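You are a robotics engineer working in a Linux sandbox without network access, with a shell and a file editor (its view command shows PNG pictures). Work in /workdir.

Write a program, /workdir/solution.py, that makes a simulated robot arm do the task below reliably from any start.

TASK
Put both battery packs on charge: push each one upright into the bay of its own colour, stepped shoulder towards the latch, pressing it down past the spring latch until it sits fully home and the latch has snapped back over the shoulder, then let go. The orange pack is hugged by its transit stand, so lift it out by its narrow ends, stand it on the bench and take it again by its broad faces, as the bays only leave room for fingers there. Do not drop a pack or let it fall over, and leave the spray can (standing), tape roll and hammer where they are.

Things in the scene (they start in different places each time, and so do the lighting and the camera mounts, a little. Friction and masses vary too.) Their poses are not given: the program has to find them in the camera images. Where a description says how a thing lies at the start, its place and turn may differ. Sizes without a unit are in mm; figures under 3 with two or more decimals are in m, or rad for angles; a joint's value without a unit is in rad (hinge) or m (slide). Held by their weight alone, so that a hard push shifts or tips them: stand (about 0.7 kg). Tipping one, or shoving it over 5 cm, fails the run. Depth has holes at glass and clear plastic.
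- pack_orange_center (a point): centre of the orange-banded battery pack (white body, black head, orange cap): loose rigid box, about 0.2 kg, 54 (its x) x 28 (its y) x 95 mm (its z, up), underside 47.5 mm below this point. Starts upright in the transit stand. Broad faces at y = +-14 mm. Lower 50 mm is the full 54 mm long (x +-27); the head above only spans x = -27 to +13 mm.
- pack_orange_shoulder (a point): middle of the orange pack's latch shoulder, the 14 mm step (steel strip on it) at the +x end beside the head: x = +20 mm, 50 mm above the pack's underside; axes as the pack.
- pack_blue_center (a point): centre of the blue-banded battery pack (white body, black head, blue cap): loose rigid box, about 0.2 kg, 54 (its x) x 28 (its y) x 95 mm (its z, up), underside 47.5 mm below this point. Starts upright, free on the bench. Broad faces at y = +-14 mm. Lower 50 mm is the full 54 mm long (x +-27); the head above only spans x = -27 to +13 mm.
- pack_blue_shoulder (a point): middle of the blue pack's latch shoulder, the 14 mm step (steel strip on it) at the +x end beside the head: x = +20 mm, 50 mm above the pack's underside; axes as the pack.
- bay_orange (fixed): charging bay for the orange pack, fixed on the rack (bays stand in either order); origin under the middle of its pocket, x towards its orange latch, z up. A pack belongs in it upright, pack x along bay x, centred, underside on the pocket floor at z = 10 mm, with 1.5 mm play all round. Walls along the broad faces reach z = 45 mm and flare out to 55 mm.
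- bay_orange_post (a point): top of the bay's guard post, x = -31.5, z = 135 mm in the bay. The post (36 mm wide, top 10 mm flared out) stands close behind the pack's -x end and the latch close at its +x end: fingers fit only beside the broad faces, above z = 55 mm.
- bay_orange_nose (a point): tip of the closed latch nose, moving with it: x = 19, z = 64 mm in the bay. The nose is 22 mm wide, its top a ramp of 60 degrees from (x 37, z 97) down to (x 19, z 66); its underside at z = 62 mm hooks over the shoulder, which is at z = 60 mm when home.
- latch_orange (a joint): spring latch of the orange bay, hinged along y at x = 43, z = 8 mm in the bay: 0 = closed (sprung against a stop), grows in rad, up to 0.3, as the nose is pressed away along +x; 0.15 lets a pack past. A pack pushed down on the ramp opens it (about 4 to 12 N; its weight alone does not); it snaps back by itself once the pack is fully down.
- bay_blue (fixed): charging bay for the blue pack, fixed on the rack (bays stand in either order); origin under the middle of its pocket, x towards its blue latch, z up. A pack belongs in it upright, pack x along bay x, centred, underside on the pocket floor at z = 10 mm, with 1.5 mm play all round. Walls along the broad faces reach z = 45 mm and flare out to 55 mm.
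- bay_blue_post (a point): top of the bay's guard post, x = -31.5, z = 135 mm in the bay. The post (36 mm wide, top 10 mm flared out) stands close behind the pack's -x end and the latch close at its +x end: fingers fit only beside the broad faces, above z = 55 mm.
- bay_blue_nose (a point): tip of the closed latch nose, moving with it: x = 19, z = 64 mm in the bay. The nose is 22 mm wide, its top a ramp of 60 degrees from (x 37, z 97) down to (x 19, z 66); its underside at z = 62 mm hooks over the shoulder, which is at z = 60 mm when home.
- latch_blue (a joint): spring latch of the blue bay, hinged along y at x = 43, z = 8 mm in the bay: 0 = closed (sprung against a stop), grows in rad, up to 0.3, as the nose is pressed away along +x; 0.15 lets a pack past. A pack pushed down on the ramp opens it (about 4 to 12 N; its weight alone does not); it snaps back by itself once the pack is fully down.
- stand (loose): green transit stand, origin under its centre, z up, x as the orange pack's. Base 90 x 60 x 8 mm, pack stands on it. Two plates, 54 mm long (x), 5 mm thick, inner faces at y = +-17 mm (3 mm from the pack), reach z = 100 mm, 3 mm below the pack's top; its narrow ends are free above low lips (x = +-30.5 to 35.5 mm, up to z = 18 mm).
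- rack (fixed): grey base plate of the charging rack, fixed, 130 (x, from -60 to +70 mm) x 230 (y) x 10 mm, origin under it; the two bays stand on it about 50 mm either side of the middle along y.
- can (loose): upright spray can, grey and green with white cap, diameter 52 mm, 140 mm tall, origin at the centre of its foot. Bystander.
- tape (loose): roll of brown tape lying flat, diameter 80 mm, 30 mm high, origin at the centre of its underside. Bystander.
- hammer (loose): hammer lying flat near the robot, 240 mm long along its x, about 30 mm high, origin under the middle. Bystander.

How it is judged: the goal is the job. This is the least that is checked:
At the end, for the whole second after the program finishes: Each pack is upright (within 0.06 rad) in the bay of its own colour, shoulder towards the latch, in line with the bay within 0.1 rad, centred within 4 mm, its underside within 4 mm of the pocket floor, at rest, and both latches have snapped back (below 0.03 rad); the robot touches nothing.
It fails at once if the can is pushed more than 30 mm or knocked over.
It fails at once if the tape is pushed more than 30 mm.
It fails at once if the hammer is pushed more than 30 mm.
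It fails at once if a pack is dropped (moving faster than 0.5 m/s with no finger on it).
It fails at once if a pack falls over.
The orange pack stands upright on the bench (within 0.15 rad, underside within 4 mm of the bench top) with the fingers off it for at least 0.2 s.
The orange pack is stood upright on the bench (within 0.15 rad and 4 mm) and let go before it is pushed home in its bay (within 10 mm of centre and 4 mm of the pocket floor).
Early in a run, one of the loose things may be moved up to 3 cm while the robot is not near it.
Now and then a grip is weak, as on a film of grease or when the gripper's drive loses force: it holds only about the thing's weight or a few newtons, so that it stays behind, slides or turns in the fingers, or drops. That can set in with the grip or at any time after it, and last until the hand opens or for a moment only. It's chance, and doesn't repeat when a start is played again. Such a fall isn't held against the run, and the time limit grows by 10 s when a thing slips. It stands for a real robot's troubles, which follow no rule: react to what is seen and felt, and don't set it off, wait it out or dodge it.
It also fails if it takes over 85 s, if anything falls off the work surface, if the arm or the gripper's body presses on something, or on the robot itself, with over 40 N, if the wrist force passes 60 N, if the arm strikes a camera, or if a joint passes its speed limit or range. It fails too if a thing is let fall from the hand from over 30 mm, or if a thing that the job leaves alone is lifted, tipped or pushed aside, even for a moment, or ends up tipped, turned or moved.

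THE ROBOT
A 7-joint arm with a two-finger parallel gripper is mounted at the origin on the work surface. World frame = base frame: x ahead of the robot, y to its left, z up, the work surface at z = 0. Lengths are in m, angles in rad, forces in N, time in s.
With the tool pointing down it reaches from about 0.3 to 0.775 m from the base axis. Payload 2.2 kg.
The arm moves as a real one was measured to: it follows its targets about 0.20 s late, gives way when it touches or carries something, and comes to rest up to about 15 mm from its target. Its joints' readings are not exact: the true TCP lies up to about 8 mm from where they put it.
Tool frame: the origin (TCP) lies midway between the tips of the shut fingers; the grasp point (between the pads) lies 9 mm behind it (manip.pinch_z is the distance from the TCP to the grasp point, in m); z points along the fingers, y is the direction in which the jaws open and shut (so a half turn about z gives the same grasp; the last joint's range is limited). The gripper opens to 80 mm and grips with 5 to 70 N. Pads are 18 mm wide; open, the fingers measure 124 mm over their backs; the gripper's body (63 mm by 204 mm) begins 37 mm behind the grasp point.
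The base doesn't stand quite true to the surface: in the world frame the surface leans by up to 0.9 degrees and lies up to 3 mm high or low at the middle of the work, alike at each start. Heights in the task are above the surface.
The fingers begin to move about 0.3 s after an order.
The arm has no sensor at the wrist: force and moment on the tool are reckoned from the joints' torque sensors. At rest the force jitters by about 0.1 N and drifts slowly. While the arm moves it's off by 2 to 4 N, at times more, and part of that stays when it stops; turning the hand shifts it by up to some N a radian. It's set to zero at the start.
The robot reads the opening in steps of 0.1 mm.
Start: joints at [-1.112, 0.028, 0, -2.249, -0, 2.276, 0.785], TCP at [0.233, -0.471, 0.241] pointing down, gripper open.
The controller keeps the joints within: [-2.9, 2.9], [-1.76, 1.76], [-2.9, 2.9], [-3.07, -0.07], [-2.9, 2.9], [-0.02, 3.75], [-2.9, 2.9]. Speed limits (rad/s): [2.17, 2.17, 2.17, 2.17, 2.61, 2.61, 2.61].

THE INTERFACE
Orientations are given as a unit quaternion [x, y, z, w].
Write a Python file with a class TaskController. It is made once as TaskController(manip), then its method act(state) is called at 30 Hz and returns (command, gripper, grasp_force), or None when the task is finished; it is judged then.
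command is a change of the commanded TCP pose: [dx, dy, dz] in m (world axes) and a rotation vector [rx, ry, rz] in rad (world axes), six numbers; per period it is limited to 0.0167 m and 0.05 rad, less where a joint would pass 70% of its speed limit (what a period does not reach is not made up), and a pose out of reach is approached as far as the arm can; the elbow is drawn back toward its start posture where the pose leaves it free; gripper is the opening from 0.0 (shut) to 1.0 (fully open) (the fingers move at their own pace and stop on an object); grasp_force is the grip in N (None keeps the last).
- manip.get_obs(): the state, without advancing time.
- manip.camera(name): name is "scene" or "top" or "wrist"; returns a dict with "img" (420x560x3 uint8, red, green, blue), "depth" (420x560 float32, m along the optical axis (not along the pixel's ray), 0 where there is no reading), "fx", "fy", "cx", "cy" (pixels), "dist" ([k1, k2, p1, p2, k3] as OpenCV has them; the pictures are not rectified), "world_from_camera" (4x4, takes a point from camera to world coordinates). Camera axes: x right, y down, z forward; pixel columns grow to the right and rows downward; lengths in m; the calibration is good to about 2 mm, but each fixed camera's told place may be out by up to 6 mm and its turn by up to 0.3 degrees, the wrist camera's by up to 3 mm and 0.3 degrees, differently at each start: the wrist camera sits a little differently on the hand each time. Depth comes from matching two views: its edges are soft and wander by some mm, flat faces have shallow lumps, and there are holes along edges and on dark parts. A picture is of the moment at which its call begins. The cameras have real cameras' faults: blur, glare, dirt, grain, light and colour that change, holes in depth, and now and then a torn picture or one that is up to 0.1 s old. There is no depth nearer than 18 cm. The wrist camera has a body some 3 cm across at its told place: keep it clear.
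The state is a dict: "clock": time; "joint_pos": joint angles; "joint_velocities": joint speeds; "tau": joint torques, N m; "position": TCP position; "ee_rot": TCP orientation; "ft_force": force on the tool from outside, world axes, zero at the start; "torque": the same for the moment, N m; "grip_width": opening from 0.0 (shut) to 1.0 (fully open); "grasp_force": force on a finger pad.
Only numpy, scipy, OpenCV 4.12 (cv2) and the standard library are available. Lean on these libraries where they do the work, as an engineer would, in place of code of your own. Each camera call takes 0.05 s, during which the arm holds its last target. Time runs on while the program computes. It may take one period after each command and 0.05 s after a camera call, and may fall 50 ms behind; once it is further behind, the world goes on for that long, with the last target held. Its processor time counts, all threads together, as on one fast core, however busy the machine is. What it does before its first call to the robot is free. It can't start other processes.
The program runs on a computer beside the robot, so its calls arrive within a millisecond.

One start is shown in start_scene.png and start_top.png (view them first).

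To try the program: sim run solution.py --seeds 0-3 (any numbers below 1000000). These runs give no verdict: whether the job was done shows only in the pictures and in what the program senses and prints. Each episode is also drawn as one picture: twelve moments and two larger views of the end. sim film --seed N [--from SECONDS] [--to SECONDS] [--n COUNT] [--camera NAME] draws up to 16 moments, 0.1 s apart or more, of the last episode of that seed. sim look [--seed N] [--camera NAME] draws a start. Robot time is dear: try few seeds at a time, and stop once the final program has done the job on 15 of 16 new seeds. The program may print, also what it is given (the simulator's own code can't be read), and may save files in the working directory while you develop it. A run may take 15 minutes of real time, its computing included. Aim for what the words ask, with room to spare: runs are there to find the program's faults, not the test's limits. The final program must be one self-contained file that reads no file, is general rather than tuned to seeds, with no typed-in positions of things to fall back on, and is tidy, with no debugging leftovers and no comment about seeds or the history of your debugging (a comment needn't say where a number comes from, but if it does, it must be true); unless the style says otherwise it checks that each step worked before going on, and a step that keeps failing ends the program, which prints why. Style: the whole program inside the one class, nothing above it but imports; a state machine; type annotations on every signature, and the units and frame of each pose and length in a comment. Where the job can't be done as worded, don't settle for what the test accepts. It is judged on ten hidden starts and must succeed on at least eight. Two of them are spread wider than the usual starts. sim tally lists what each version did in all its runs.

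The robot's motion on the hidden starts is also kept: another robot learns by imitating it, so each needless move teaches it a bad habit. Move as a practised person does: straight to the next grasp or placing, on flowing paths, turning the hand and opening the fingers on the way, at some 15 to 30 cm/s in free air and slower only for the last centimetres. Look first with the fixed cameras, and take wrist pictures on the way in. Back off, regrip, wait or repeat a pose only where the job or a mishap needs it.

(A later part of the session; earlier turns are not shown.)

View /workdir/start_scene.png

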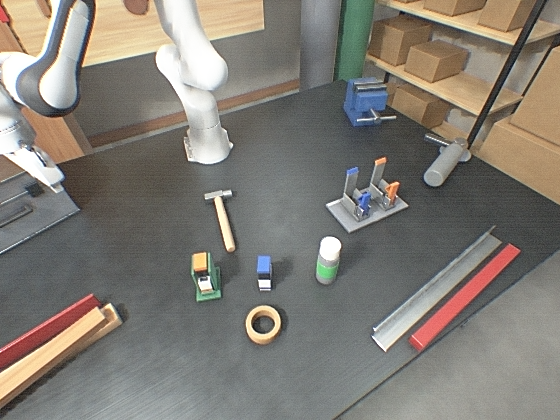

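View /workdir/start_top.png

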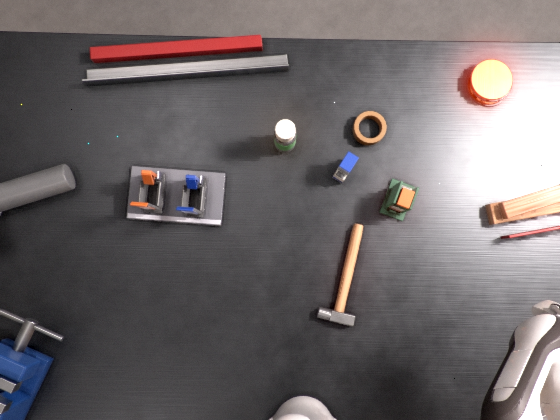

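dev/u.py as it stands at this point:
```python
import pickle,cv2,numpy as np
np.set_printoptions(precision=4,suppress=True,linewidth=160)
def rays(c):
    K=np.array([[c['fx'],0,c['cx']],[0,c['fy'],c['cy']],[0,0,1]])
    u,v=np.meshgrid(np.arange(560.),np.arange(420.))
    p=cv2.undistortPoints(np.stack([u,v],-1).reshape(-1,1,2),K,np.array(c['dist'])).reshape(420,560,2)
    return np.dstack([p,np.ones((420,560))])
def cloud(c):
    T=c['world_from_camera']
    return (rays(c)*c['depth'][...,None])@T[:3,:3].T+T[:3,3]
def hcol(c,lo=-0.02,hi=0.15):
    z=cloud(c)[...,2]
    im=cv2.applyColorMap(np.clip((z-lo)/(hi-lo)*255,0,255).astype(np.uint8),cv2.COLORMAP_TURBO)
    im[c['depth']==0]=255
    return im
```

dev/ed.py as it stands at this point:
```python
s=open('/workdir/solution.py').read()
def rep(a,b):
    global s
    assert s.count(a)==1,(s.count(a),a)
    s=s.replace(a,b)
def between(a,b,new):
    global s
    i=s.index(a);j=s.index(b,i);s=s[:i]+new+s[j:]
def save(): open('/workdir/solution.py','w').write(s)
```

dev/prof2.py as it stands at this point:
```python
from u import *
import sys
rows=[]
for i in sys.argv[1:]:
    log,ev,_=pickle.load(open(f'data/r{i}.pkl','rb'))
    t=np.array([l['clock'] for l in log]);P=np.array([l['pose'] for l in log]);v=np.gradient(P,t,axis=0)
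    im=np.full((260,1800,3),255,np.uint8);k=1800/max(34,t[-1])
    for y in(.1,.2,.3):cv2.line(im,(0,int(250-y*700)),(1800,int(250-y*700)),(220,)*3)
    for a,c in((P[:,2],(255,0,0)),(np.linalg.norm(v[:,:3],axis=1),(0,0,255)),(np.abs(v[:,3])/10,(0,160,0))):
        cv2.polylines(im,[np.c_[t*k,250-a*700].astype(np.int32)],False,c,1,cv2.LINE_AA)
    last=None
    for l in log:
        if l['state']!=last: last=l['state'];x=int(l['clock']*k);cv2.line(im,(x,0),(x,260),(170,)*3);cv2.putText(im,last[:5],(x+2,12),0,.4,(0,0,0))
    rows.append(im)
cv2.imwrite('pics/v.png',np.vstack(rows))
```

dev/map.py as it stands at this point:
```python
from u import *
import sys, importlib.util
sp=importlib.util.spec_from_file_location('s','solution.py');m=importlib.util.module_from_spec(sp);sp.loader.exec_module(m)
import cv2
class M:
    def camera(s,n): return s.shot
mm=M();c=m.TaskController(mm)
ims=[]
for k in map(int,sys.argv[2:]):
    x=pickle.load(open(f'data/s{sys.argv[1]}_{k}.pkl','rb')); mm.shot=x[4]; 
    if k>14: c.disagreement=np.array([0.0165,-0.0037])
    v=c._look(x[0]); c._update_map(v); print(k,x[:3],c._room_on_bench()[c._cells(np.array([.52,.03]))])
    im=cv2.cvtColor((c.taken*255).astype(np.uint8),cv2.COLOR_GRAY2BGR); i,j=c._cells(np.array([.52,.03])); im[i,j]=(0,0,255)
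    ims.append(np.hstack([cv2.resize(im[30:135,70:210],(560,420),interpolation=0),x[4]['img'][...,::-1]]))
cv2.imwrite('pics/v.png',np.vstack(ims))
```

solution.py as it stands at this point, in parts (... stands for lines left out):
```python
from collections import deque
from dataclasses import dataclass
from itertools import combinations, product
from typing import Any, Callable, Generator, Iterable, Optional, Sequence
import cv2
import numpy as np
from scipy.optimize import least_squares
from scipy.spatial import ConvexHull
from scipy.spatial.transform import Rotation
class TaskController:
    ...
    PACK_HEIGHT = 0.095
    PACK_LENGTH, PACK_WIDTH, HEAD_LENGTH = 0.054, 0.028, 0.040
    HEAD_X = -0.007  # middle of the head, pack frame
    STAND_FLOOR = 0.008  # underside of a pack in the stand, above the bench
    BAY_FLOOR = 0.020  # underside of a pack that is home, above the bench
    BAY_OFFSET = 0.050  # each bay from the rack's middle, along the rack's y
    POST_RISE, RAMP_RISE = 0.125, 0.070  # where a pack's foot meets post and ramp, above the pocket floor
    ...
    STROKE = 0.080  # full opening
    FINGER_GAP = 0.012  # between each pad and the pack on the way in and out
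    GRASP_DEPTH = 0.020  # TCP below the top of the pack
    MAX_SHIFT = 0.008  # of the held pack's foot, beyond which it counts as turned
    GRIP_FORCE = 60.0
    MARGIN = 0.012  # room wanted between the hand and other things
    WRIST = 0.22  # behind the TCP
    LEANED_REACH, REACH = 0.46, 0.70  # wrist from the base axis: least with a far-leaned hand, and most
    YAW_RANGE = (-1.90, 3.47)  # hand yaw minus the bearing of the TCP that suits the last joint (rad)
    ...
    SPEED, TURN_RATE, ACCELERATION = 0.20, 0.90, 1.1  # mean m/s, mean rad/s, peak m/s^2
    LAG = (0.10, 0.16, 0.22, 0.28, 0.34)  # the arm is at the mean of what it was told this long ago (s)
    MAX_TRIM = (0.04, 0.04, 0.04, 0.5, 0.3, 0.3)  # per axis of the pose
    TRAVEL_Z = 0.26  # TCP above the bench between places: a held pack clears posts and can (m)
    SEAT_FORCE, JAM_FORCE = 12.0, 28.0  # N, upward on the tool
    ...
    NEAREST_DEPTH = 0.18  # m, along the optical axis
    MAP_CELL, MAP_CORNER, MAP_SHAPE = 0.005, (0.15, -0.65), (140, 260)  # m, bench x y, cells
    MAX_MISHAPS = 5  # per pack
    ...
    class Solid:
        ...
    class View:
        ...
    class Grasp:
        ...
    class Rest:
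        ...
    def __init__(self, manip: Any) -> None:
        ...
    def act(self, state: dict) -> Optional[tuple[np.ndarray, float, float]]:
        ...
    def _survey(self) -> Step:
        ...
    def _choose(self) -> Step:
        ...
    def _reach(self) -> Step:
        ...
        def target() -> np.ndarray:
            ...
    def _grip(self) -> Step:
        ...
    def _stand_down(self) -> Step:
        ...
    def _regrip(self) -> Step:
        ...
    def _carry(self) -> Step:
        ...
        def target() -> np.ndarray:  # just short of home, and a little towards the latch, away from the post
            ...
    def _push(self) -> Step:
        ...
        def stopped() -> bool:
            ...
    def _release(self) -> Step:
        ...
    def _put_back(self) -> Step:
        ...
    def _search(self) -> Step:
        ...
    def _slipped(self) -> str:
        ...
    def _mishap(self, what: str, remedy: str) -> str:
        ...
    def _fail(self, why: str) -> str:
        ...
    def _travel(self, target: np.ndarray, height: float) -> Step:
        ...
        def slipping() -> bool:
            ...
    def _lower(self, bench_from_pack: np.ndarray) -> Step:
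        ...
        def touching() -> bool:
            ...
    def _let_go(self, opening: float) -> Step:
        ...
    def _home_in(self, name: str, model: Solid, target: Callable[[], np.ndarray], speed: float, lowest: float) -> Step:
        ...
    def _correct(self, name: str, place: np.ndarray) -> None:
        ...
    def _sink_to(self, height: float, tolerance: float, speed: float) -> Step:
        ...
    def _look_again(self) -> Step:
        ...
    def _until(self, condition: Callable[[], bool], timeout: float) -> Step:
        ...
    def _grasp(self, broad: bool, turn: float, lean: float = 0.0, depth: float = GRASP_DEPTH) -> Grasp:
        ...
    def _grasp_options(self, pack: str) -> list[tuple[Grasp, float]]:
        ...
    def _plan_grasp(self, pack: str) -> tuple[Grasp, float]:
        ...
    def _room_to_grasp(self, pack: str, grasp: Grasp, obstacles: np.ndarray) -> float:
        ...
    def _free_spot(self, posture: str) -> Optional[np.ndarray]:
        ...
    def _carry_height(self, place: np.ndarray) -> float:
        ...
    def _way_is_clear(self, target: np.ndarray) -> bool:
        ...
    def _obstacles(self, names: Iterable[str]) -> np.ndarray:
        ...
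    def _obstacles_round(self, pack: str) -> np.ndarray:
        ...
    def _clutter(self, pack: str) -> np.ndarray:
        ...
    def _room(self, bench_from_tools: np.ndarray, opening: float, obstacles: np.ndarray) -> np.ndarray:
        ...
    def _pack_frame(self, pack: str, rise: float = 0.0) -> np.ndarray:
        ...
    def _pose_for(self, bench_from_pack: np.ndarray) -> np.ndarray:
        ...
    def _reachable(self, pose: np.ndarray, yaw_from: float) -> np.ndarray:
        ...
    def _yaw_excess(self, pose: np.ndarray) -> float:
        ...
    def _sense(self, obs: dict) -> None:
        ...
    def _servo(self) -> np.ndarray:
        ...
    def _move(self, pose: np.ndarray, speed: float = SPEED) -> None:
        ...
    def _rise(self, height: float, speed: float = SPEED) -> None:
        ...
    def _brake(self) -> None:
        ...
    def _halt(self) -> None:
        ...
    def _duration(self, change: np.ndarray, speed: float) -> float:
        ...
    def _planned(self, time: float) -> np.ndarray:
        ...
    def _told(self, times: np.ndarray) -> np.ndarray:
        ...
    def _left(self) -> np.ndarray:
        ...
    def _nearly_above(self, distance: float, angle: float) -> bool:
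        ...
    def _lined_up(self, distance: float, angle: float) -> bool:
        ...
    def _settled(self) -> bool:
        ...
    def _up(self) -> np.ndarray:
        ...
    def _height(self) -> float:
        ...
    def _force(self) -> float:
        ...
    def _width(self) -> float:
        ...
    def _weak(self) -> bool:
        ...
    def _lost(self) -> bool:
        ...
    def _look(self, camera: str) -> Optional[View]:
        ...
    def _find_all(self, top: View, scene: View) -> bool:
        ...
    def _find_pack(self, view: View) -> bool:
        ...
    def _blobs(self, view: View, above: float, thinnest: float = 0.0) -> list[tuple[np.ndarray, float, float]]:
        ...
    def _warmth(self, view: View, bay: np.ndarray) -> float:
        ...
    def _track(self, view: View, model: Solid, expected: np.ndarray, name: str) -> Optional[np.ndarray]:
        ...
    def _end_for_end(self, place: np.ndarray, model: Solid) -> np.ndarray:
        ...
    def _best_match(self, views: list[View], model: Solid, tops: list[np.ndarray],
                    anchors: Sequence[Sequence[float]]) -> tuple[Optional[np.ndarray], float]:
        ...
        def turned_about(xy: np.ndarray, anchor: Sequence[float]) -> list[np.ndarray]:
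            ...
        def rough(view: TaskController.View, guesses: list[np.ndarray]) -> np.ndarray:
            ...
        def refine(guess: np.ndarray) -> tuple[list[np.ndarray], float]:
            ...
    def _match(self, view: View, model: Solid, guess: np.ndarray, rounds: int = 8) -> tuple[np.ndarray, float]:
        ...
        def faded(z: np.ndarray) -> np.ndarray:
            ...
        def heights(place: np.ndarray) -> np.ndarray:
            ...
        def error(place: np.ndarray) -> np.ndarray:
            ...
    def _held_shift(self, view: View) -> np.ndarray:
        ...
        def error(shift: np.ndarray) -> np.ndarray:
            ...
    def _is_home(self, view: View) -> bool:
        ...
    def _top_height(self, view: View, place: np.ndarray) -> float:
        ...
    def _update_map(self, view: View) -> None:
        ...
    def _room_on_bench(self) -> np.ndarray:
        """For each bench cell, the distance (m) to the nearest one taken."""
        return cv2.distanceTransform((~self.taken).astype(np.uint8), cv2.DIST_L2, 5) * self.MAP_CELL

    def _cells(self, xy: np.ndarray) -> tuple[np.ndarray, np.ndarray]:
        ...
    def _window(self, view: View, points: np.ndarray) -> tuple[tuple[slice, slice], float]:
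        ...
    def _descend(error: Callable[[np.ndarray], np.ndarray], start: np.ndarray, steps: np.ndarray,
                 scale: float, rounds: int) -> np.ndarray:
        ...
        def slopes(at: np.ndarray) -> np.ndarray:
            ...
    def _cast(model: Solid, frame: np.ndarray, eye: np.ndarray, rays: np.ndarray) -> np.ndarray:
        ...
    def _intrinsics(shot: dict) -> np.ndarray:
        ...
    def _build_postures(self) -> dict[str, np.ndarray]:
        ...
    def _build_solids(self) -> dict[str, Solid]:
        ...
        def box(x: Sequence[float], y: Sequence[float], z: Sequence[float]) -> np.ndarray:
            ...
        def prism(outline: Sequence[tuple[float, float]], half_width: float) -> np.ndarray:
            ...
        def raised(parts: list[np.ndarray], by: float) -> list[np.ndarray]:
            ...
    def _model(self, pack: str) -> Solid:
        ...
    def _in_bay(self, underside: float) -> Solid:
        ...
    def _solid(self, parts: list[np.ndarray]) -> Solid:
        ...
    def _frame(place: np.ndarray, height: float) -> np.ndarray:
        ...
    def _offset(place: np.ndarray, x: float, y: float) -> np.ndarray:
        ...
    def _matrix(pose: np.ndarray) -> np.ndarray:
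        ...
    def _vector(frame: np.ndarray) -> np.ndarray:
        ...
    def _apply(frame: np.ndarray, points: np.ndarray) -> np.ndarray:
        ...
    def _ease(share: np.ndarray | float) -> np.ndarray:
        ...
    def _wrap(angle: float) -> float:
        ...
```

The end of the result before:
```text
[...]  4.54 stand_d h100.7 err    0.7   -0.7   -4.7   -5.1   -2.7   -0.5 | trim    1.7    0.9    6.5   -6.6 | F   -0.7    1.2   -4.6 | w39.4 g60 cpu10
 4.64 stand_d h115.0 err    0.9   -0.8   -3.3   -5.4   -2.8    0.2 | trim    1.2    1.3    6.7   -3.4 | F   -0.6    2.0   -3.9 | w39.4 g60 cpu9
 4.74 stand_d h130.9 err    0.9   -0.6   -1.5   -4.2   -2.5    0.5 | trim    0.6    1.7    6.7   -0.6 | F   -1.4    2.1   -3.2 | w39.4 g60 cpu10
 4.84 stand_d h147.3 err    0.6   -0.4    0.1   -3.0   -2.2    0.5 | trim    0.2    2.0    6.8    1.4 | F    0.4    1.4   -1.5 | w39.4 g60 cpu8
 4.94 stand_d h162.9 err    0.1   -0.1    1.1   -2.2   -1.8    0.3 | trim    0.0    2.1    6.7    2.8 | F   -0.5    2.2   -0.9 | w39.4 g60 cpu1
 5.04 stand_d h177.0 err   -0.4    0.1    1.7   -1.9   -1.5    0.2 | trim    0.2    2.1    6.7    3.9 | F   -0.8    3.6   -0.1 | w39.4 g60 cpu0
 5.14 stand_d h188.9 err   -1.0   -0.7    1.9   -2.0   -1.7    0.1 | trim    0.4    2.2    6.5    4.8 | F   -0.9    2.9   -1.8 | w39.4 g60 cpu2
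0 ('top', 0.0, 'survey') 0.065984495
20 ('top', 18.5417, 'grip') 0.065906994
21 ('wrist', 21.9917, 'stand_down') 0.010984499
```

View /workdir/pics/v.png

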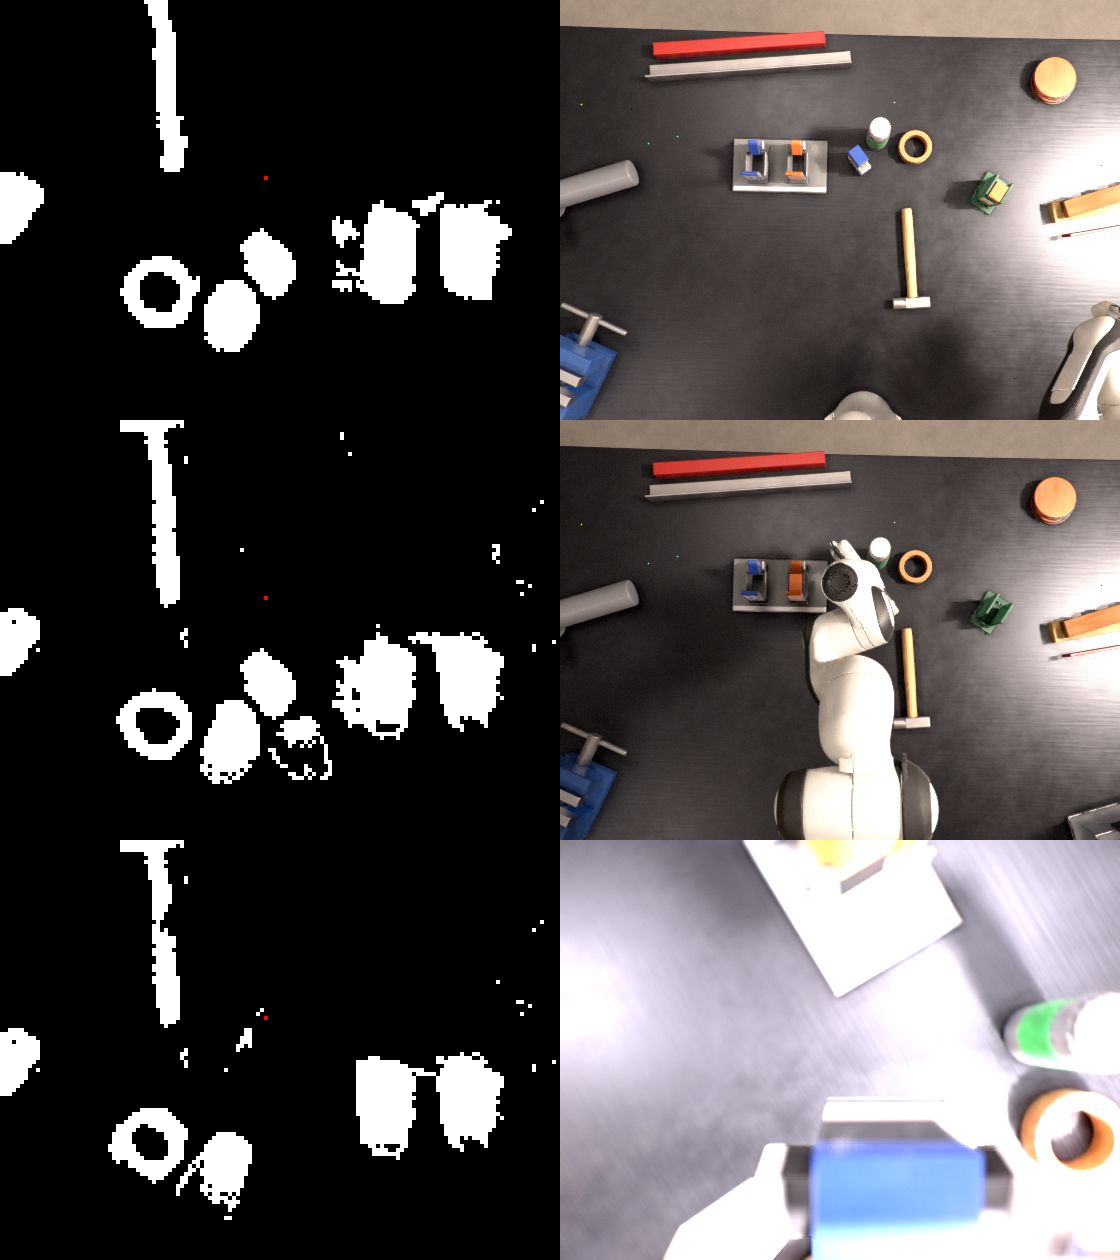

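```bash
cd /workdir && cat > dev/close.py <<'EOF'
from u import *
import sys
for n in sys.argv[1:]:
    log,ev,_=pickle.load(open(f'data/r{n}.pkl','rb'))
    prev=None
    for i,l in enumerate(log):
        if l['state']=='grip' and prev!='grip':
            j=i
            while j<len(log) and log[j]['state']=='grip': j+=1
            seg=log[i:j+2]
            w=np.array([x['grip_width']*80 for x in seg]);F=np.array([x['ft_force'] for x in seg])
            k=np.argmax(w<w[0]-0.5) ; F0=F[max(0,k-3):k].mean(0)
            yaw=l['pose'][3]; jaw=np.array([np.sin(yaw),-np.cos(yaw),0]); xx=np.array([np.cos(yaw),np.sin(yaw),0])
            print(n,'%.1f'%l['clock'],' '.join('%.0f:(%.0f,%.0f,%.0f)'%(a,(f-F0)@jaw,(f-F0)@xx,(f-F0)[2]) for a,f in zip(w[k:],F[k:])))
        prev=l['state']
EOF
python3 dev/close.py 31 32 33 34 35 36 37 38 39 40 41 42 | cut -c1-220; sim film --seed 24 --from 3.4 --to 4.3 --n 9 --camera wrist
```

```text
31 2.7 62:(0,-0,-0) 59:(0,-0,-0) 56:(0,-0,0) 53:(0,-0,-0) 50:(0,-0,-0) 47:(0,-0,-0) 43:(-0,-0,-0) 40:(-0,-0,-0) 39:(1,-0,2) 39:(0,-1,1)
31 8.7 68:(0,-0,-0) 64:(-0,0,-0) 61:(-0,-0,-0) 58:(0,-0,-1) 55:(-0,-0,-1) 54:(-0,-1,-1) 53:(0,-0,-1) 52:(-0,-1,-1) 52:(0,-1,-1) 52:(0,-1,-1) 52:(0,-1,-1) 52:(0,-1,-1) 52:(0,-1,-1) 51:(0,-1,-1) 49:(0,-1,-1) 46:(0,-1,-1) 4
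31 12.6 51:(-0,-0,0) 49:(-0,-0,-0) 46:(-0,-0,0) 43:(-0,-0,-0) 40:(-0,-0,-0) 36:(-0,-0,-0) 33:(-1,-0,0) 30:(-1,-0,0) 28:(-0,0,-2) 28:(-0,0,-2)
31 21.4 51:(-0,-0,0) 49:(-0,-0,-0) 46:(-0,-0,-0) 43:(0,0,-0) 40:(-0,0,-0) 36:(0,0,-0) 33:(-0,-0,-0) 30:(-1,-0,0) 28:(-0,1,-1) 27:(-0,0,-1)
33 3.3 62:(0,0,0) 59:(0,-0,-0) 56:(0,0,-0) 53:(0,-0,-0) 50:(1,0,-0) 47:(0,-0,0) 43:(1,0,0) 40:(1,-0,0) 39:(1,-1,1) 39:(1,-1,1)
33 10.7 51:(-0,-0,-0) 49:(-0,-0,-0) 46:(-0,-0,-0) 43:(-0,-0,-0) 40:(-0,-0,-0) 36:(-0,-0,0) 33:(-0,-0,0) 30:(-0,-0,0) 27:(-0,-0,-1) 27:(-1,-0,-1)
33 20.8 62:(-0,-0,-0) 59:(-0,0,0) 56:(-0,0,0) 53:(-0,-0,0) 50:(0,0,0) 47:(0,-0,1) 43:(-0,0,1) 40:(0,-0,0) 39:(-0,-0,1) 39:(-0,-1,1)
33 31.8 62:(0,0,-0) 59:(0,-0,0) 56:(0,-0,-0) 53:(0,-0,0) 50:(0,-0,-0) 47:(0,-0,-0) 43:(0,-0,0) 41:(-1,-1,0) 40:(-0,-0,0)
33 42.9 51:(0,0,0) 49:(0,0,0) 46:(0,0,-0) 43:(0,0,0) 40:(-0,0,-0) 36:(-0,0,-1) 33:(-0,0,-1) 30:(-0,0,-1) 27:(-0,0,-2) 27:(-0,-0,-1)
34 2.9 62:(0,-0,0) 59:(0,-0,0) 56:(-0,-0,-0) 53:(-0,-0,0) 50:(-0,-0,0) 47:(-0,-0,0) 43:(-0,-0,0) 40:(-0,-0,0) 39:(-0,-0,0) 39:(-0,-1,2)
34 9.0 68:(1,-0,0) 64:(0,-0,0) 61:(0,-0,1) 58:(0,-1,0) 55:(0,-1,1) 54:(-0,-0,0) 53:(-0,-0,0) 52:(-0,-0,0) 52:(0,-1,1) 52:(0,-1,0) 52:(0,-0,1) 52:(0,-0,1) 52:(0,-0,1) 51:(0,-0,1) 49:(0,-0,1) 46:(-0,-0,0) 43:(-0,0,0) 40:(-
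34 18.8 51:(0,0,-0) 49:(0,-0,-0) 46:(-0,-0,-0) 43:(-0,0,-0) 40:(0,-0,-0) 36:(0,-0,-0) 33:(0,-0,-0) 30:(0,-0,-0) 27:(0,-0,0) 27:(0,-1,1)
35 3.4 62:(0,0,0) 59:(-0,0,0) 56:(-0,-0,0) 53:(-0,-0,0) 50:(-0,-0,0) 47:(0,-0,0) 43:(0,-0,0) 40:(-1,-0,0) 39:(-0,-1,0) 39:(-0,-1,1)
35 9.8 68:(-0,0,-0) 64:(-1,-0,-1) 61:(-0,-0,-1) 58:(0,0,-1) 55:(-0,-1,-1) 54:(-0,-1,-1) 53:(-1,-1,-2) 52:(-1,-1,-2) 52:(-1,-0,-2) 52:(-0,-1,-2) 52:(-0,-1,-2) 52:(-0,-1,-2) 52:(-1,-1,-2) 51:(-0,-1,-2) 49:(-0,-1,-2) 46:(-0
35 13.0 51:(0,0,-0) 49:(0,-0,-0) 46:(0,-0,0) 43:(0,-0,0) 40:(0,-0,0) 36:(0,-0,0) 33:(0,-0,0) 30:(0,-0,-0) 27:(0,0,-1) 27:(0,0,-1)
35 21.8 51:(0,-0,0) 49:(0,-0,0) 46:(0,-0,0) 43:(0,-0,0) 40:(-0,-0,0) 36:(-0,0,0) 33:(0,-0,1) 30:(-0,-0,1) 28:(1,0,-1) 28:(0,-0,-1)
36 3.4 62:(0,-0,0) 59:(0,-0,-0) 56:(0,-0,0) 53:(0,-0,-0) 50:(1,-0,0) 47:(1,-0,0) 43:(1,-0,0) 40:(4,-0,2) 39:(-0,-0,-1) 39:(0,-0,-2)
36 9.3 64:(0,-1,0) 61:(0,-1,-0) 58:(0,-1,1) 55:(0,-1,0) 54:(0,-1,0) 53:(1,-1,0) 52:(0,-0,0) 52:(1,-0,0) 52:(0,-0,0) 52:(1,-0,0) 52:(0,-0,0) 52:(0,-0,0) 51:(0,-0,0) 49:(0,-1,0) 46:(-0,-1,0) 43:(-0,-1,0) 40:(-0,-1,0) 36:(-
36 19.3 51:(0,-0,0) 49:(0,-0,0) 46:(0,-1,0) 43:(0,-1,-0) 40:(0,-1,-0) 36:(0,-1,-1) 33:(-0,-1,-0) 30:(-0,-1,-0) 28:(0,-1,-2) 28:(-0,-1,-1)
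36 29.9 51:(0,0,-0) 49:(-0,-0,-0) 46:(-0,0,-0) 43:(0,0,0) 40:(0,0,-0) 36:(1,0,-0) 33:(0,0,-0) 30:(1,0,-1) 28:(-1,-1,-1) 28:(0,1,-1)
37 3.0 62:(0,-0,-0) 59:(0,-0,-0) 56:(0,-0,-0) 53:(0,-1,-0) 50:(0,-1,-0) 47:(0,-0,-0) 43:(0,-1,-0) 40:(0,-1,-0) 39:(1,-1,-1) 39:(1,-1,1)
37 9.2 68:(0,-1,0) 64:(-0,-1,0) 61:(-0,-1,0) 58:(-0,-1,0) 55:(0,-1,1) 54:(0,-1,1) 53:(-0,-1,1) 52:(-1,-1,0) 52:(-1,-0,0) 52:(-1,-0,0) 52:(-1,-0,0) 52:(-1,-0,-0) 52:(-2,-0,0) 51:(-2,-0,-0) 49:(-1,-0,-0) 46:(-1,-1,-0) 43:(
37 18.7 51:(-0,0,-0) 49:(-1,0,-0) 46:(-0,0,-0) 43:(-0,-0,-1) 40:(-0,0,-1) 36:(-0,0,-1) 33:(-0,0,-1) 30:(-1,0,-0) 27:(-0,0,-2) 27:(-1,0,0)
37 21.6 51:(-0,0,-0) 49:(-0,0,0) 46:(-0,0,0) 43:(-0,0,-0) 40:(-0,0,0) 36:(-0,0,0) 33:(-0,0,0) 30:(-0,0,0) 27:(-0,0,-2) 27:(0,0,-1)
38 3.4 62:(-0,0,-0) 59:(0,0,0) 56:(-0,0,-0) 53:(0,0,0) 50:(0,0,0) 47:(-0,0,-0) 43:(0,0,-0) 40:(1,0,0) 39:(-0,0,-0) 39:(0,-0,1)
38 9.8 68:(-0,-0,-0) 64:(0,-0,-1) 61:(0,-0,-0) 58:(1,-0,-0) 55:(1,-0,-0) 54:(1,-1,-0) 53:(0,-1,0) 52:(0,-1,-0) 52:(0,-1,-0) 52:(-0,-1,-0) 52:(0,-0,-0) 52:(-0,-1,0) 52:(-0,-1,0) 51:(-0,-0,0) 49:(0,-0,1) 46:(0,-0,1) 43:(0,
38 18.4 51:(0,-0,0) 49:(0,-0,0) 46:(0,-0,0) 43:(-0,-0,0) 40:(0,-0,0) 36:(0,-0,1) 33:(0,0,1) 30:(-0,-0,1) 27:(-0,0,1) 27:(-0,-0,2)
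39 3.1 62:(0,-0,-0) 59:(0,-0,-0) 56:(-0,-0,-0) 53:(-0,-0,-0) 50:(-0,-0,-0) 47:(-0,-0,-1) 43:(-1,-0,-0) 40:(-1,-0,-1) 39:(-0,-1,-1) 39:(-0,-1,-0)
39 9.5 68:(-1,0,0) 64:(-1,0,0) 61:(-1,-0,-0) 58:(-1,-0,-1) 55:(-1,-0,-1) 54:(-0,-1,-1) 53:(-0,-1,-1) 52:(-1,-1,-1) 52:(-1,-1,-2) 52:(-1,-0,-1) 52:(-1,-0,-1) 52:(-1,0,-2) 52:(-1,0,-2) 51:(-1,0,-2) 49:(-1,-0,-2) 46:(-1,0,-
39 18.4 51:(0,-0,0) 49:(0,-1,0) 46:(1,-1,0) 43:(1,-1,0) 40:(1,-0,0) 36:(1,-1,0) 33:(1,-1,0) 30:(1,-1,1) 27:(1,-1,-1) 27:(1,-0,2)
40 3.2 62:(-0,-0,0) 59:(-0,-0,0) 56:(-0,0,0) 53:(-0,0,0) 50:(-0,-0,0) 47:(-0,0,0) 43:(-0,0,0) 40:(0,0,1) 39:(-0,-0,1) 39:(0,-0,1)
40 9.2 68:(0,1,0) 64:(-0,1,0) 61:(-0,1,0) 58:(0,1,0) 55:(0,1,0) 54:(0,1,0) 53:(0,1,0) 52:(0,1,0) 52:(0,1,-0) 52:(0,1,-0) 52:(0,0,-0) 52:(0,0,-0) 52:(0,0,-0) 51:(0,0,-0) 49:(0,1,-0) 46:(0,0,0) 43:(0,1,0) 40:(0,1,-0) 36:(0
40 19.6 51:(-0,0,0) 49:(-0,0,0) 46:(-0,0,0) 43:(-0,0,0) 40:(-1,0,0) 36:(-1,0,0) 33:(-1,0,-0) 30:(-1,0,0) 27:(-0,0,0) 27:(-1,-0,-1)
41 3.4 62:(0,0,-0) 59:(0,-0,-0) 56:(0,0,0) 53:(0,-0,-0) 50:(2,-0,2) 47:(1,-0,0) 43:(1,-0,0) 40:(6,-0,5) 39:(-0,-0,-1) 39:(0,-0,-2)
41 9.4 64:(-0,-0,0) 61:(-0,-0,0) 58:(0,0,0) 55:(0,0,0) 54:(0,0,0) 53:(0,0,-0) 52:(0,1,0) 52:(0,1,0) 52:(0,0,-0) 52:(0,0,-0) 52:(-0,-0,0) 52:(-0,-0,-0) 51:(-0,-0,-0) 49:(-0,0,-0) 46:(-1,0,0) 43:(-0,0,0) 40:(-1,1,0) 36:(-1
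41 18.4 62:(0,0,0) 59:(0,0,0) 56:(0,0,0) 53:(0,0,0) 50:(0,0,0) 47:(0,0,0) 43:(0,0,0) 40:(1,-0,1) 39:(0,-0,1) 39:(0,-1,1)
41 26.2 64:(-0,-1,-1) 61:(-0,-1,-2) 58:(0,1,-2) 55:(0,0,-1) 54:(0,0,-2) 53:(0,1,-2) 52:(-0,1,-2) 52:(-0,-0,-2) 52:(-0,-0,-2) 52:(-0,-0,-2) 52:(-0,-0,-2) 52:(-1,0,-1) 52:(-0,-0,-2) 52:(-0,0,-2) 52:(-0,0,-1) 52:(0,0,-1) 52
42 3.3 62:(0,0,0) 59:(0,0,-0) 56:(0,0,-0) 53:(0,0,-0) 50:(0,0,-0) 47:(0,0,-0) 43:(0,0,-0) 40:(1,-0,-0) 39:(0,-0,-1) 39:(0,-0,-0)
42 6.3 62:(-0,-0,-0) 59:(0,-0,-0) 56:(0,-0,-0) 53:(0,-0,-0) 50:(-0,-0,-0) 47:(-0,-0,-0) 43:(-0,0,-0) 40:(0,0,0) 39:(-0,0,1) 39:(-0,0,-0)
42 9.0 62:(0,0,0) 59:(0,-0,-0) 56:(-0,0,-0) 53:(-0,0,-0) 50:(0,-0,-0) 47:(0,0,-0) 43:(0,0,-0) 40:(0,0,-0) 39:(-0,0,-0) 39:(0,0,-0)
42 15.2 68:(0,-1,0) 64:(1,-1,-1) 61:(1,-0,-0) 58:(1,-0,-0) 55:(1,-1,-0) 54:(1,-1,-0) 53:(1,-1,-1) 52:(1,-1,-1) 52:(1,-1,-0) 52:(1,-1,-0) 52:(1,-1,-0) 52:(1,-1,0) 51:(1,-1,0) 49:(0,-1,0) 46:(0,-1,0) 43:(0,-1,0) 40:(0,-1,0
42 25.3 51:(0,-0,-0) 49:(0,-0,-0) 46:(0,-0,-0) 43:(0,-0,-0) 40:(0,-0,-0) 36:(0,-0,-0) 33:(1,-0,1) 30:(1,-0,0) 28:(1,1,2) 28:(1,0,1)
picture: /workdir/pics/part_6_24.png
```

```bash
cd /workdir && cat > dev/e92.py <<'EOF'
from ed import *
rep('''        """For each bench cell, the distance (m) to the nearest one taken."""
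        return cv2.distanceTransform((~self.taken).astype(np.uint8), cv2.DIST_L2, 5) * self.MAP_CELL
''','''        """For each bench cell, the distance (m) to the nearest one taken, specks of bad depth aside."""
        free = cv2.medianBlur((~self.taken).astype(np.uint8), 5)
        return cv2.distanceTransform(free, cv2.DIST_L2, 5) * self.MAP_CELL
''')
save()
EOF
python3 dev/e92.py; sed -i 's/(c.taken\*255)/((c._room_on_bench()==0)*255)/' dev/map.py; python3 dev/map.py 41 0 20 21; cp pics/v.png pics/map.png; python3 dev/prof2.py 39 40 42
```

View /workdir/pics/map.png

View /workdir/pics/v.png

```text
0 ('top', 0.0, 'survey') 0.07
20 ('top', 18.5417, 'grip') 0.07
21 ('wrist', 21.9917, 'stand_down') 0.035
```

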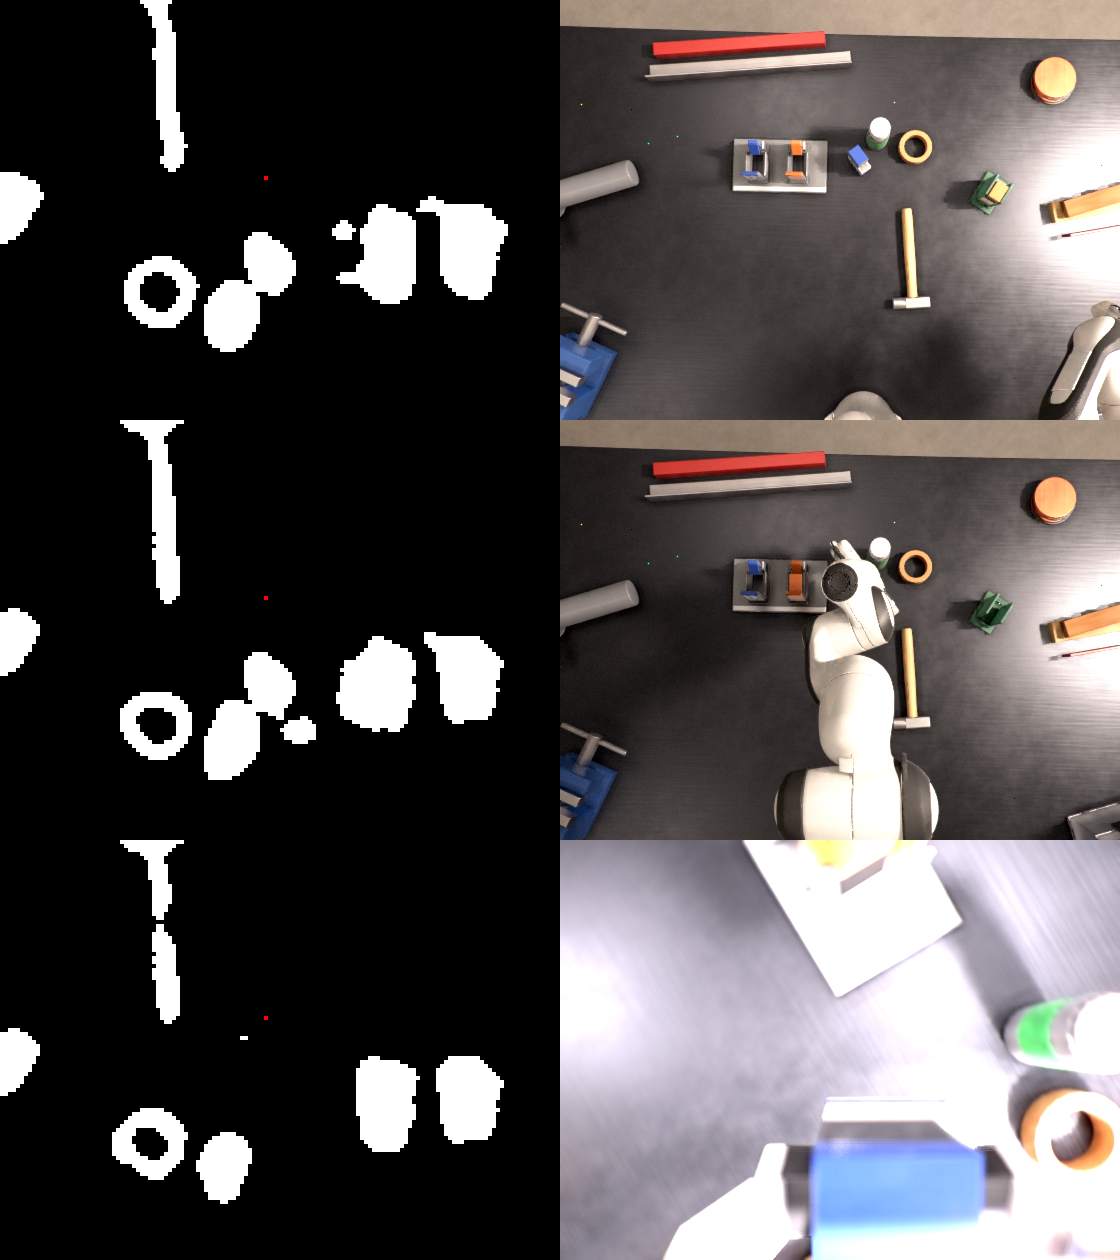

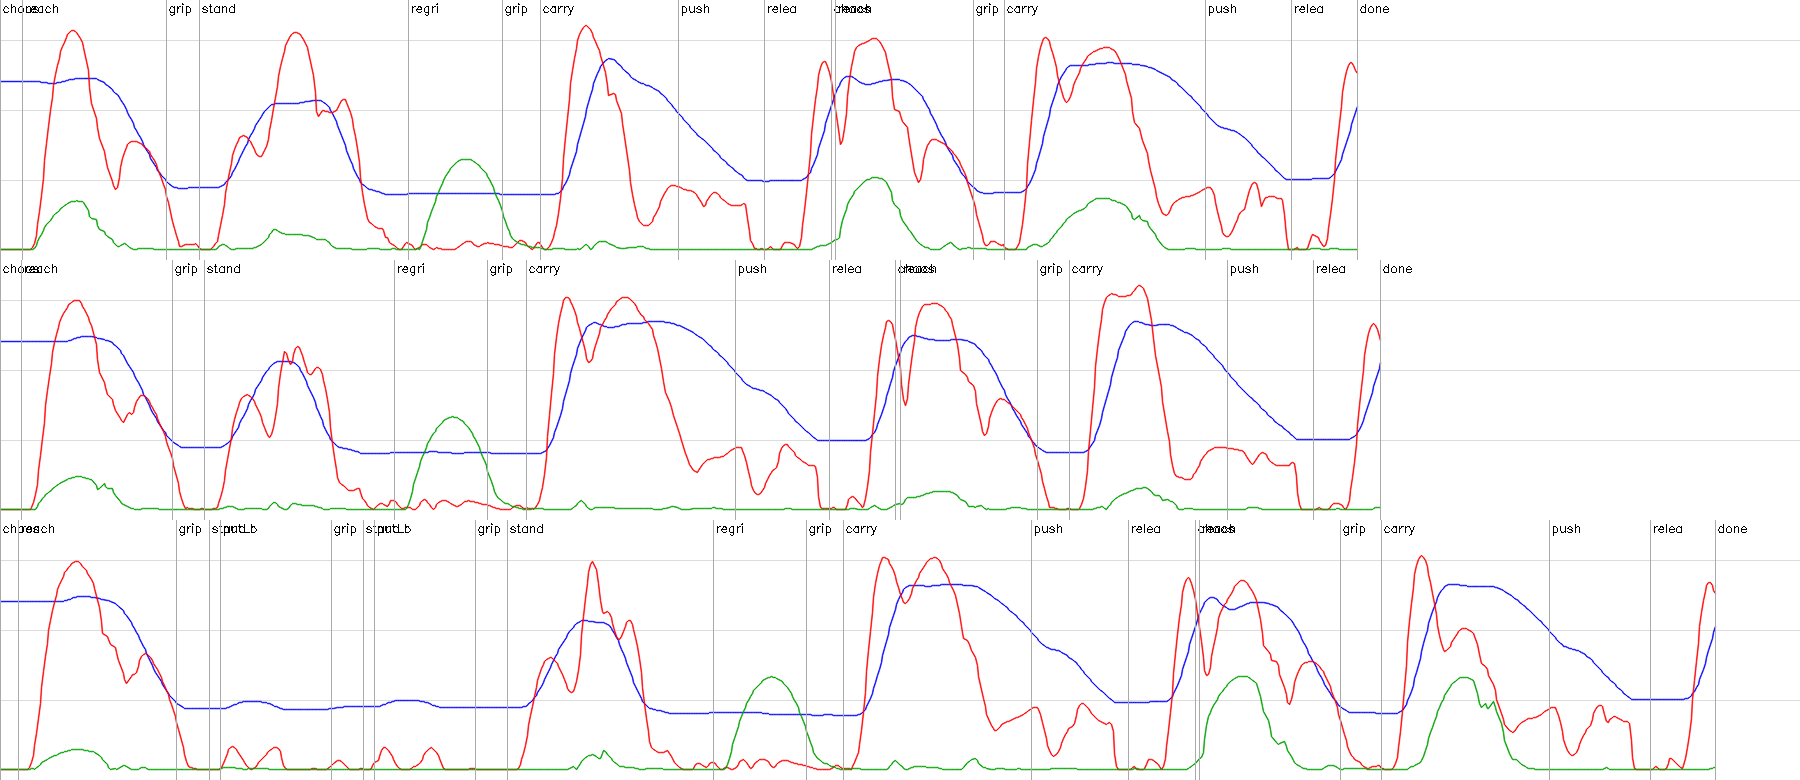

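```bash
cd /workdir && cat > dev/e93.py <<'EOF'
from ed import *
rep('''        free = cv2.medianBlur((~self.taken).astype(np.uint8), 5)
        return cv2.distanceTransform(free, cv2.DIST_L2, 5) * self.MAP_CELL
''','''        _, labels, stats, _ = cv2.connectedComponentsWithStats(self.taken.astype(np.uint8))
        free = ~self.taken | (stats[labels, cv2.CC_STAT_AREA] < 30)
        return cv2.distanceTransform(free.astype(np.uint8), cv2.DIST_L2, 5) * self.MAP_CELL
''')
save()
EOF
python3 dev/e93.py; python3 dev/map.py 41 0 20 21
cat > dev/gate.py <<'EOF'
from u import *
import sys
for n in sys.argv[1:]:
    log,ev,_=pickle.load(open(f'data/r{n}.pkl','rb'))
    for i,l in enumerate(log):
        if l['state']=='push' and log[i-1]['state']=='carry':
            print(n)
            for x in log[i-30:i+30:4]:
                o=(x['pose']-x['goal'])*1e3
                print('  %.2f %-5s h%5.1f'%(x['clock'],x['state'],x['h']*1e3),'off',o[[0,1,3,4,5]].round(1),'plan-goal',((x['plan']-x['goal'])*1e3)[:3].round(1),'F',x['ft_force'].round(1))
EOF
python3 dev/gate.py 39 42
```

```text
0 ('top', 0.0, 'survey') 0.065984495
20 ('top', 18.5417, 'grip') 0.065984495
21 ('wrist', 21.9917, 'stand_down') 0.11
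39
  11.77 carry h255.2 off [-21.4 -14.2   7.4   3.3  15.9] plan-goal [ -2.4   1.5 146.2] F [-3.6  1.7 -1.9]
  11.95 carry h241.1 off [-8.9 -0.4 11.2 16.2  7.8] plan-goal [ -2.2   1.3 136.4] F [-2.6  1.4 -0.8]
  12.08 carry h235.0 off [-5.2  1.4  5.9 20.2  2. ] plan-goal [ -2.1   1.3 127.8] F [-2.1 -0.1 -1.2]
  12.22 carry h230.9 off [-2.6  1.2  0.2 15.8 -0.6] plan-goal [ -1.9   1.2 118.1] F [-2.9 -0.2 -2.6]
  12.35 carry h226.4 off [-0.2  1.7 -1.4  9.8 -0.9] plan-goal [ -1.8   1.1 107.6] F [-1.9  0.1 -2.5]
  12.48 carry h219.1 off [ 1.7  2.7 -1.5  5.7 -0.2] plan-goal [-1.6  1.  96.5] F [-2.3  0.1 -2.2]
  12.62 carry h208.5 off [ 1.9  3.  -1.3  4.1 -0.1] plan-goal [-1.4  0.9 85. ] F [-2.5  0.9 -2.6]
  12.75 carry h196.4 off [ 1.   2.4 -1.1  3.7 -0.7] plan-goal [-1.2  0.7 73.5] F [-3.   0.7 -2.4]
  12.88 push  h184.4 off [ 1.1  1.5 -0.9  2.9 -1. ] plan-goal [-0.2  0.6 62. ] F [-3.1  0.2 -1.7]
  13.02 push  h173.0 off [ 0.4  0.8 -0.8  1.6 -0.9] plan-goal [-0.7  0.5 50.8] F [-3.2  0.5 -1.5]
  13.15 push  h162.0 off [-0.7  0.5 -0.8  2.3 -1.1] plan-goal [-0.7  0.4 40.1] F [-5.7  0.4  0.4]
  13.28 push  h152.6 off [-2.9  1.  -0.3  4.1 -1.6] plan-goal [-0.5  0.3 30.3] F [-5.8  0.1  2.4]
  13.42 push  h143.5 off [-3.1  1.3  0.8  1.5 -1.1] plan-goal [-0.4  0.2 21.4] F [-5.5  0.5  0.3]
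  13.55 push  h132.7 off [-3.6  0.7  0.6  2.7 -1.4] plan-goal [-0.9  0.4 51.1] F [-5.6 -0.  -0. ]
  13.68 push  h122.7 off [-3.5 -0.1  0.   4.7 -2. ] plan-goal [-0.7  0.3 42.2] F [-5.7  0.5 -0.1]
39
  21.67 carry h257.9 off [-11.5 -27.  -81.1   4.8   0. ] plan-goal [ -2.8   0.  150. ] F [-2.9  0.7 -2.2]
  21.85 carry h252.3 off [-10.1  -8.7 -18.7   4.   -0.7] plan-goal [ -2.6   0.7 140.9] F [-2.7  1.1 -2.2]
  22.03 carry h244.7 off [-7.4 -2.6 -3.4  7.9 -2.8] plan-goal [ -2.1   0.8 129.3] F [-4.8  0.5 -1.2]
  22.17 carry h237.8 off [-4.  -2.2 -2.2  6.4 -1.6] plan-goal [ -1.9   0.7 119.6] F [-4.3  1.1 -2. ]
  22.30 carry h228.8 off [-1.3 -1.7 -1.4  5.  -0.6] plan-goal [ -1.8   0.6 109.1] F [-3.3  0.2 -1.5]
  22.43 carry h219.0 off [0.4 0.  0.2 4.4 0. ] plan-goal [-1.6  0.6 98. ] F [-4.5  0.1 -0.7]
  22.57 carry h209.0 off [1.5 2.1 2.7 3.8 0.7] plan-goal [-1.4  0.5 86.5] F [-4.4  0.4 -1.7]
  22.70 carry h198.1 off [2.1 3.2 4.2 2.9 1.1] plan-goal [-1.2  0.4 74.9] F [-3.4  0.3 -2.2]
  22.83 push  h186.4 off [2.7 2.6 4.7 2.4 0.7] plan-goal [-0.2  0.4 68.7] F [-2.5  0.5 -1.7]
  22.97 push  h175.5 off [ 1.6  1.3  4.5  2.8 -0.4] plan-goal [-0.7  0.3 65.2] F [-3.9  0.7 -1.8]
  23.10 push  h169.8 off [ 0.4  0.4  5.2  2.9 -2.6] plan-goal [-0.7  0.2 59.1] F [-4.8  0.8 -0.7]
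  23.23 push  h167.5 off [-0.9  0.8  7.6  0.2 -3.5] plan-goal [-0.5  0.2 50.9] F [-4.3  0.4 -0.4]
  23.37 push  h163.4 off [-1.6  0.8  8.9 -2.7 -3.5] plan-goal [-0.4  0.1 41.4] F [-4.   0.5 -0.3]
  23.50 push  h156.5 off [-2.2  0.4  9.4 -2.9 -4.3] plan-goal [-0.2  0.1 31.5] F [-5.6 -0.9  1.1]
  23.63 push  h146.6 off [-3.  -0.3  9.7 -0.5 -6.1] plan-goal [-0.1  0.1 21.7] F [-5.9 -0.4 -1.2]
42
  18.34 carry h259.1 off [-22.4 -40.3 -40.7   2.7 -11.9] plan-goal [ -3.9  -5.4 150.8] F [-1.9 -1.6 -3.2]
  18.57 carry h252.9 off [-12.9  -9.3 -10.8  -3.3   0.9] plan-goal [ -3.2  -0.1 140.3] F [-2.4 -2.8 -1.8]
  18.76 carry h242.7 off [-8.6 -1.7 -7.3  4.9 -0.1] plan-goal [ -2.8   0.1 128.8] F [-3.2 -0.5 -1. ]
  18.89 carry h235.6 off [-5.5 -2.2 -9.4  9.1 -2.8] plan-goal [ -2.6   0.1 119.2] F [-2.9 -1.4 -0.4]
  19.02 carry h227.3 off [ -2.6  -2.4 -11.8   7.9  -2.8] plan-goal [ -2.3   0.1 108.8] F [-3.2 -2.5 -0.7]
  19.16 carry h218.1 off [ -0.7  -0.9 -11.3   5.7  -2. ] plan-goal [-2.1  0.1 97.8] F [-2.4 -2.  -1. ]
  19.29 carry h208.4 off [ 0.7  1.3 -9.5  3.7 -1.2] plan-goal [-1.9  0.1 86.4] F [-2.4 -3.2 -1.1]
  19.43 carry h197.7 off [ 1.6  2.7 -8.2  1.9 -0.9] plan-goal [-1.6  0.1 74.8] F [-2.3 -2.1 -1.1]
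  19.56 push  h186.0 off [ 2.5  2.5 -8.   0.8 -1.4] plan-goal [-0.5  0.1 68.6] F [-1.4 -0.9 -0.3]
  19.69 push  h175.0 off [ 1.5  1.3 -8.1  0.7 -2.9] plan-goal [-1.   0.1 65.1] F [-1.9 -1.  -2.5]
  19.82 push  h169.1 off [ 0.4  0.3 -7.6  0.3 -5.6] plan-goal [-0.9  0.  58.9] F [-2.6 -1.5 -0.5]
  19.96 push  h166.6 off [-0.7  0.3 -5.1 -1.9 -7.9] plan-goal [-0.7  0.  50.7] F [-3.2 -1.5 -0.1]
  20.09 push  h162.4 off [-1.4  0.2 -1.7 -4.6 -9.4] plan-goal [-0.5  0.  41.2] F [-3.3 -1.6  1.1]
  20.23 push  h155.1 off [ -2.   -0.3   1.4  -4.6 -10.7] plan-goal [-0.3  0.  31.3] F [-4.7 -0.9  2.7]
  20.36 push  h146.0 off [ -2.9  -0.8   3.7  -1.7 -12.1] plan-goal [-0.2  0.  21.6] F [-3.7 -0.2 -0. ]
42
  28.12 carry h258.2 off [ -23.1  -31.  -308.9   -0.3    2.8] plan-goal [ -5.9  -4.1 151.6] F [-1.4 -1.6 -2.4]
  28.36 carry h253.0 off [ -12.3   -8.8 -102.8   -3.1    1. ] plan-goal [ -3.3   0.6 140.9] F [-3.  -0.4 -0.5]
  28.54 carry h244.6 off [ -7.4  -3.1 -33.4   3.7  -2.1] plan-goal [ -2.9   0.7 129.5] F [-2.8 -2.2 -2. ]
  28.68 carry h237.5 off [ -4.8  -2.1 -13.4   5.1  -1.8] plan-goal [ -2.7   0.6 120. ] F [-2.8 -2.8 -1.5]
  28.81 carry h228.8 off [-2.6 -0.9 -2.2  4.1 -0.1] plan-goal [ -2.4   0.6 109.6] F [-1.9 -3.5 -2.2]
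  28.94 carry h219.4 off [-0.8  0.7  1.7  3.6  1.1] plan-goal [-2.2  0.5 98.6] F [-2.4 -3.  -2.4]
  29.07 carry h209.5 off [1.  2.  3.5 3.  1.5] plan-goal [-1.9  0.4 87.1] F [-2.2 -2.3 -2.7]
  29.21 carry h198.7 off [1.9 2.3 4.3 2.1 1.5] plan-goal [-1.7  0.4 75.6] F [-2.9 -1.9 -2.9]
  29.34 push  h187.0 off [2.6 1.8 4.7 1.9 1.1] plan-goal [-0.6  0.4 69.3] F [-3.3 -1.3 -2.9]
  29.48 push  h176.0 off [1.2 0.9 4.8 2.7 0.4] plan-goal [-1.1  0.3 65.9] F [-2.4 -0.8 -3.3]
  29.61 push  h170.2 off [ 0.1  0.3  4.9  3.1 -0.4] plan-goal [-0.9  0.2 59.7] F [-4.2 -1.9 -1.8]
  29.74 push  h167.5 off [-1.1  0.3  6.   2.6 -1.4] plan-goal [-0.7  0.2 51.6] F [-4.9 -1.7 -0.6]
  29.88 push  h163.5 off [-1.9  0.3  6.8  0.7 -1.7] plan-goal [-0.5  0.1 42.2] F [-6.1 -2.2 -0.4]
  30.01 push  h156.4 off [-2.6  0.1  7.1  1.2 -2.1] plan-goal [-0.3  0.1 32.2] F [-6.8 -2.6  1.2]
  30.14 push  h146.8 off [-3.4 -0.4  7.   3.4 -2.7] plan-goal [-0.2  0.  22.5] F [-5.5 -2.2 -1.2]
```

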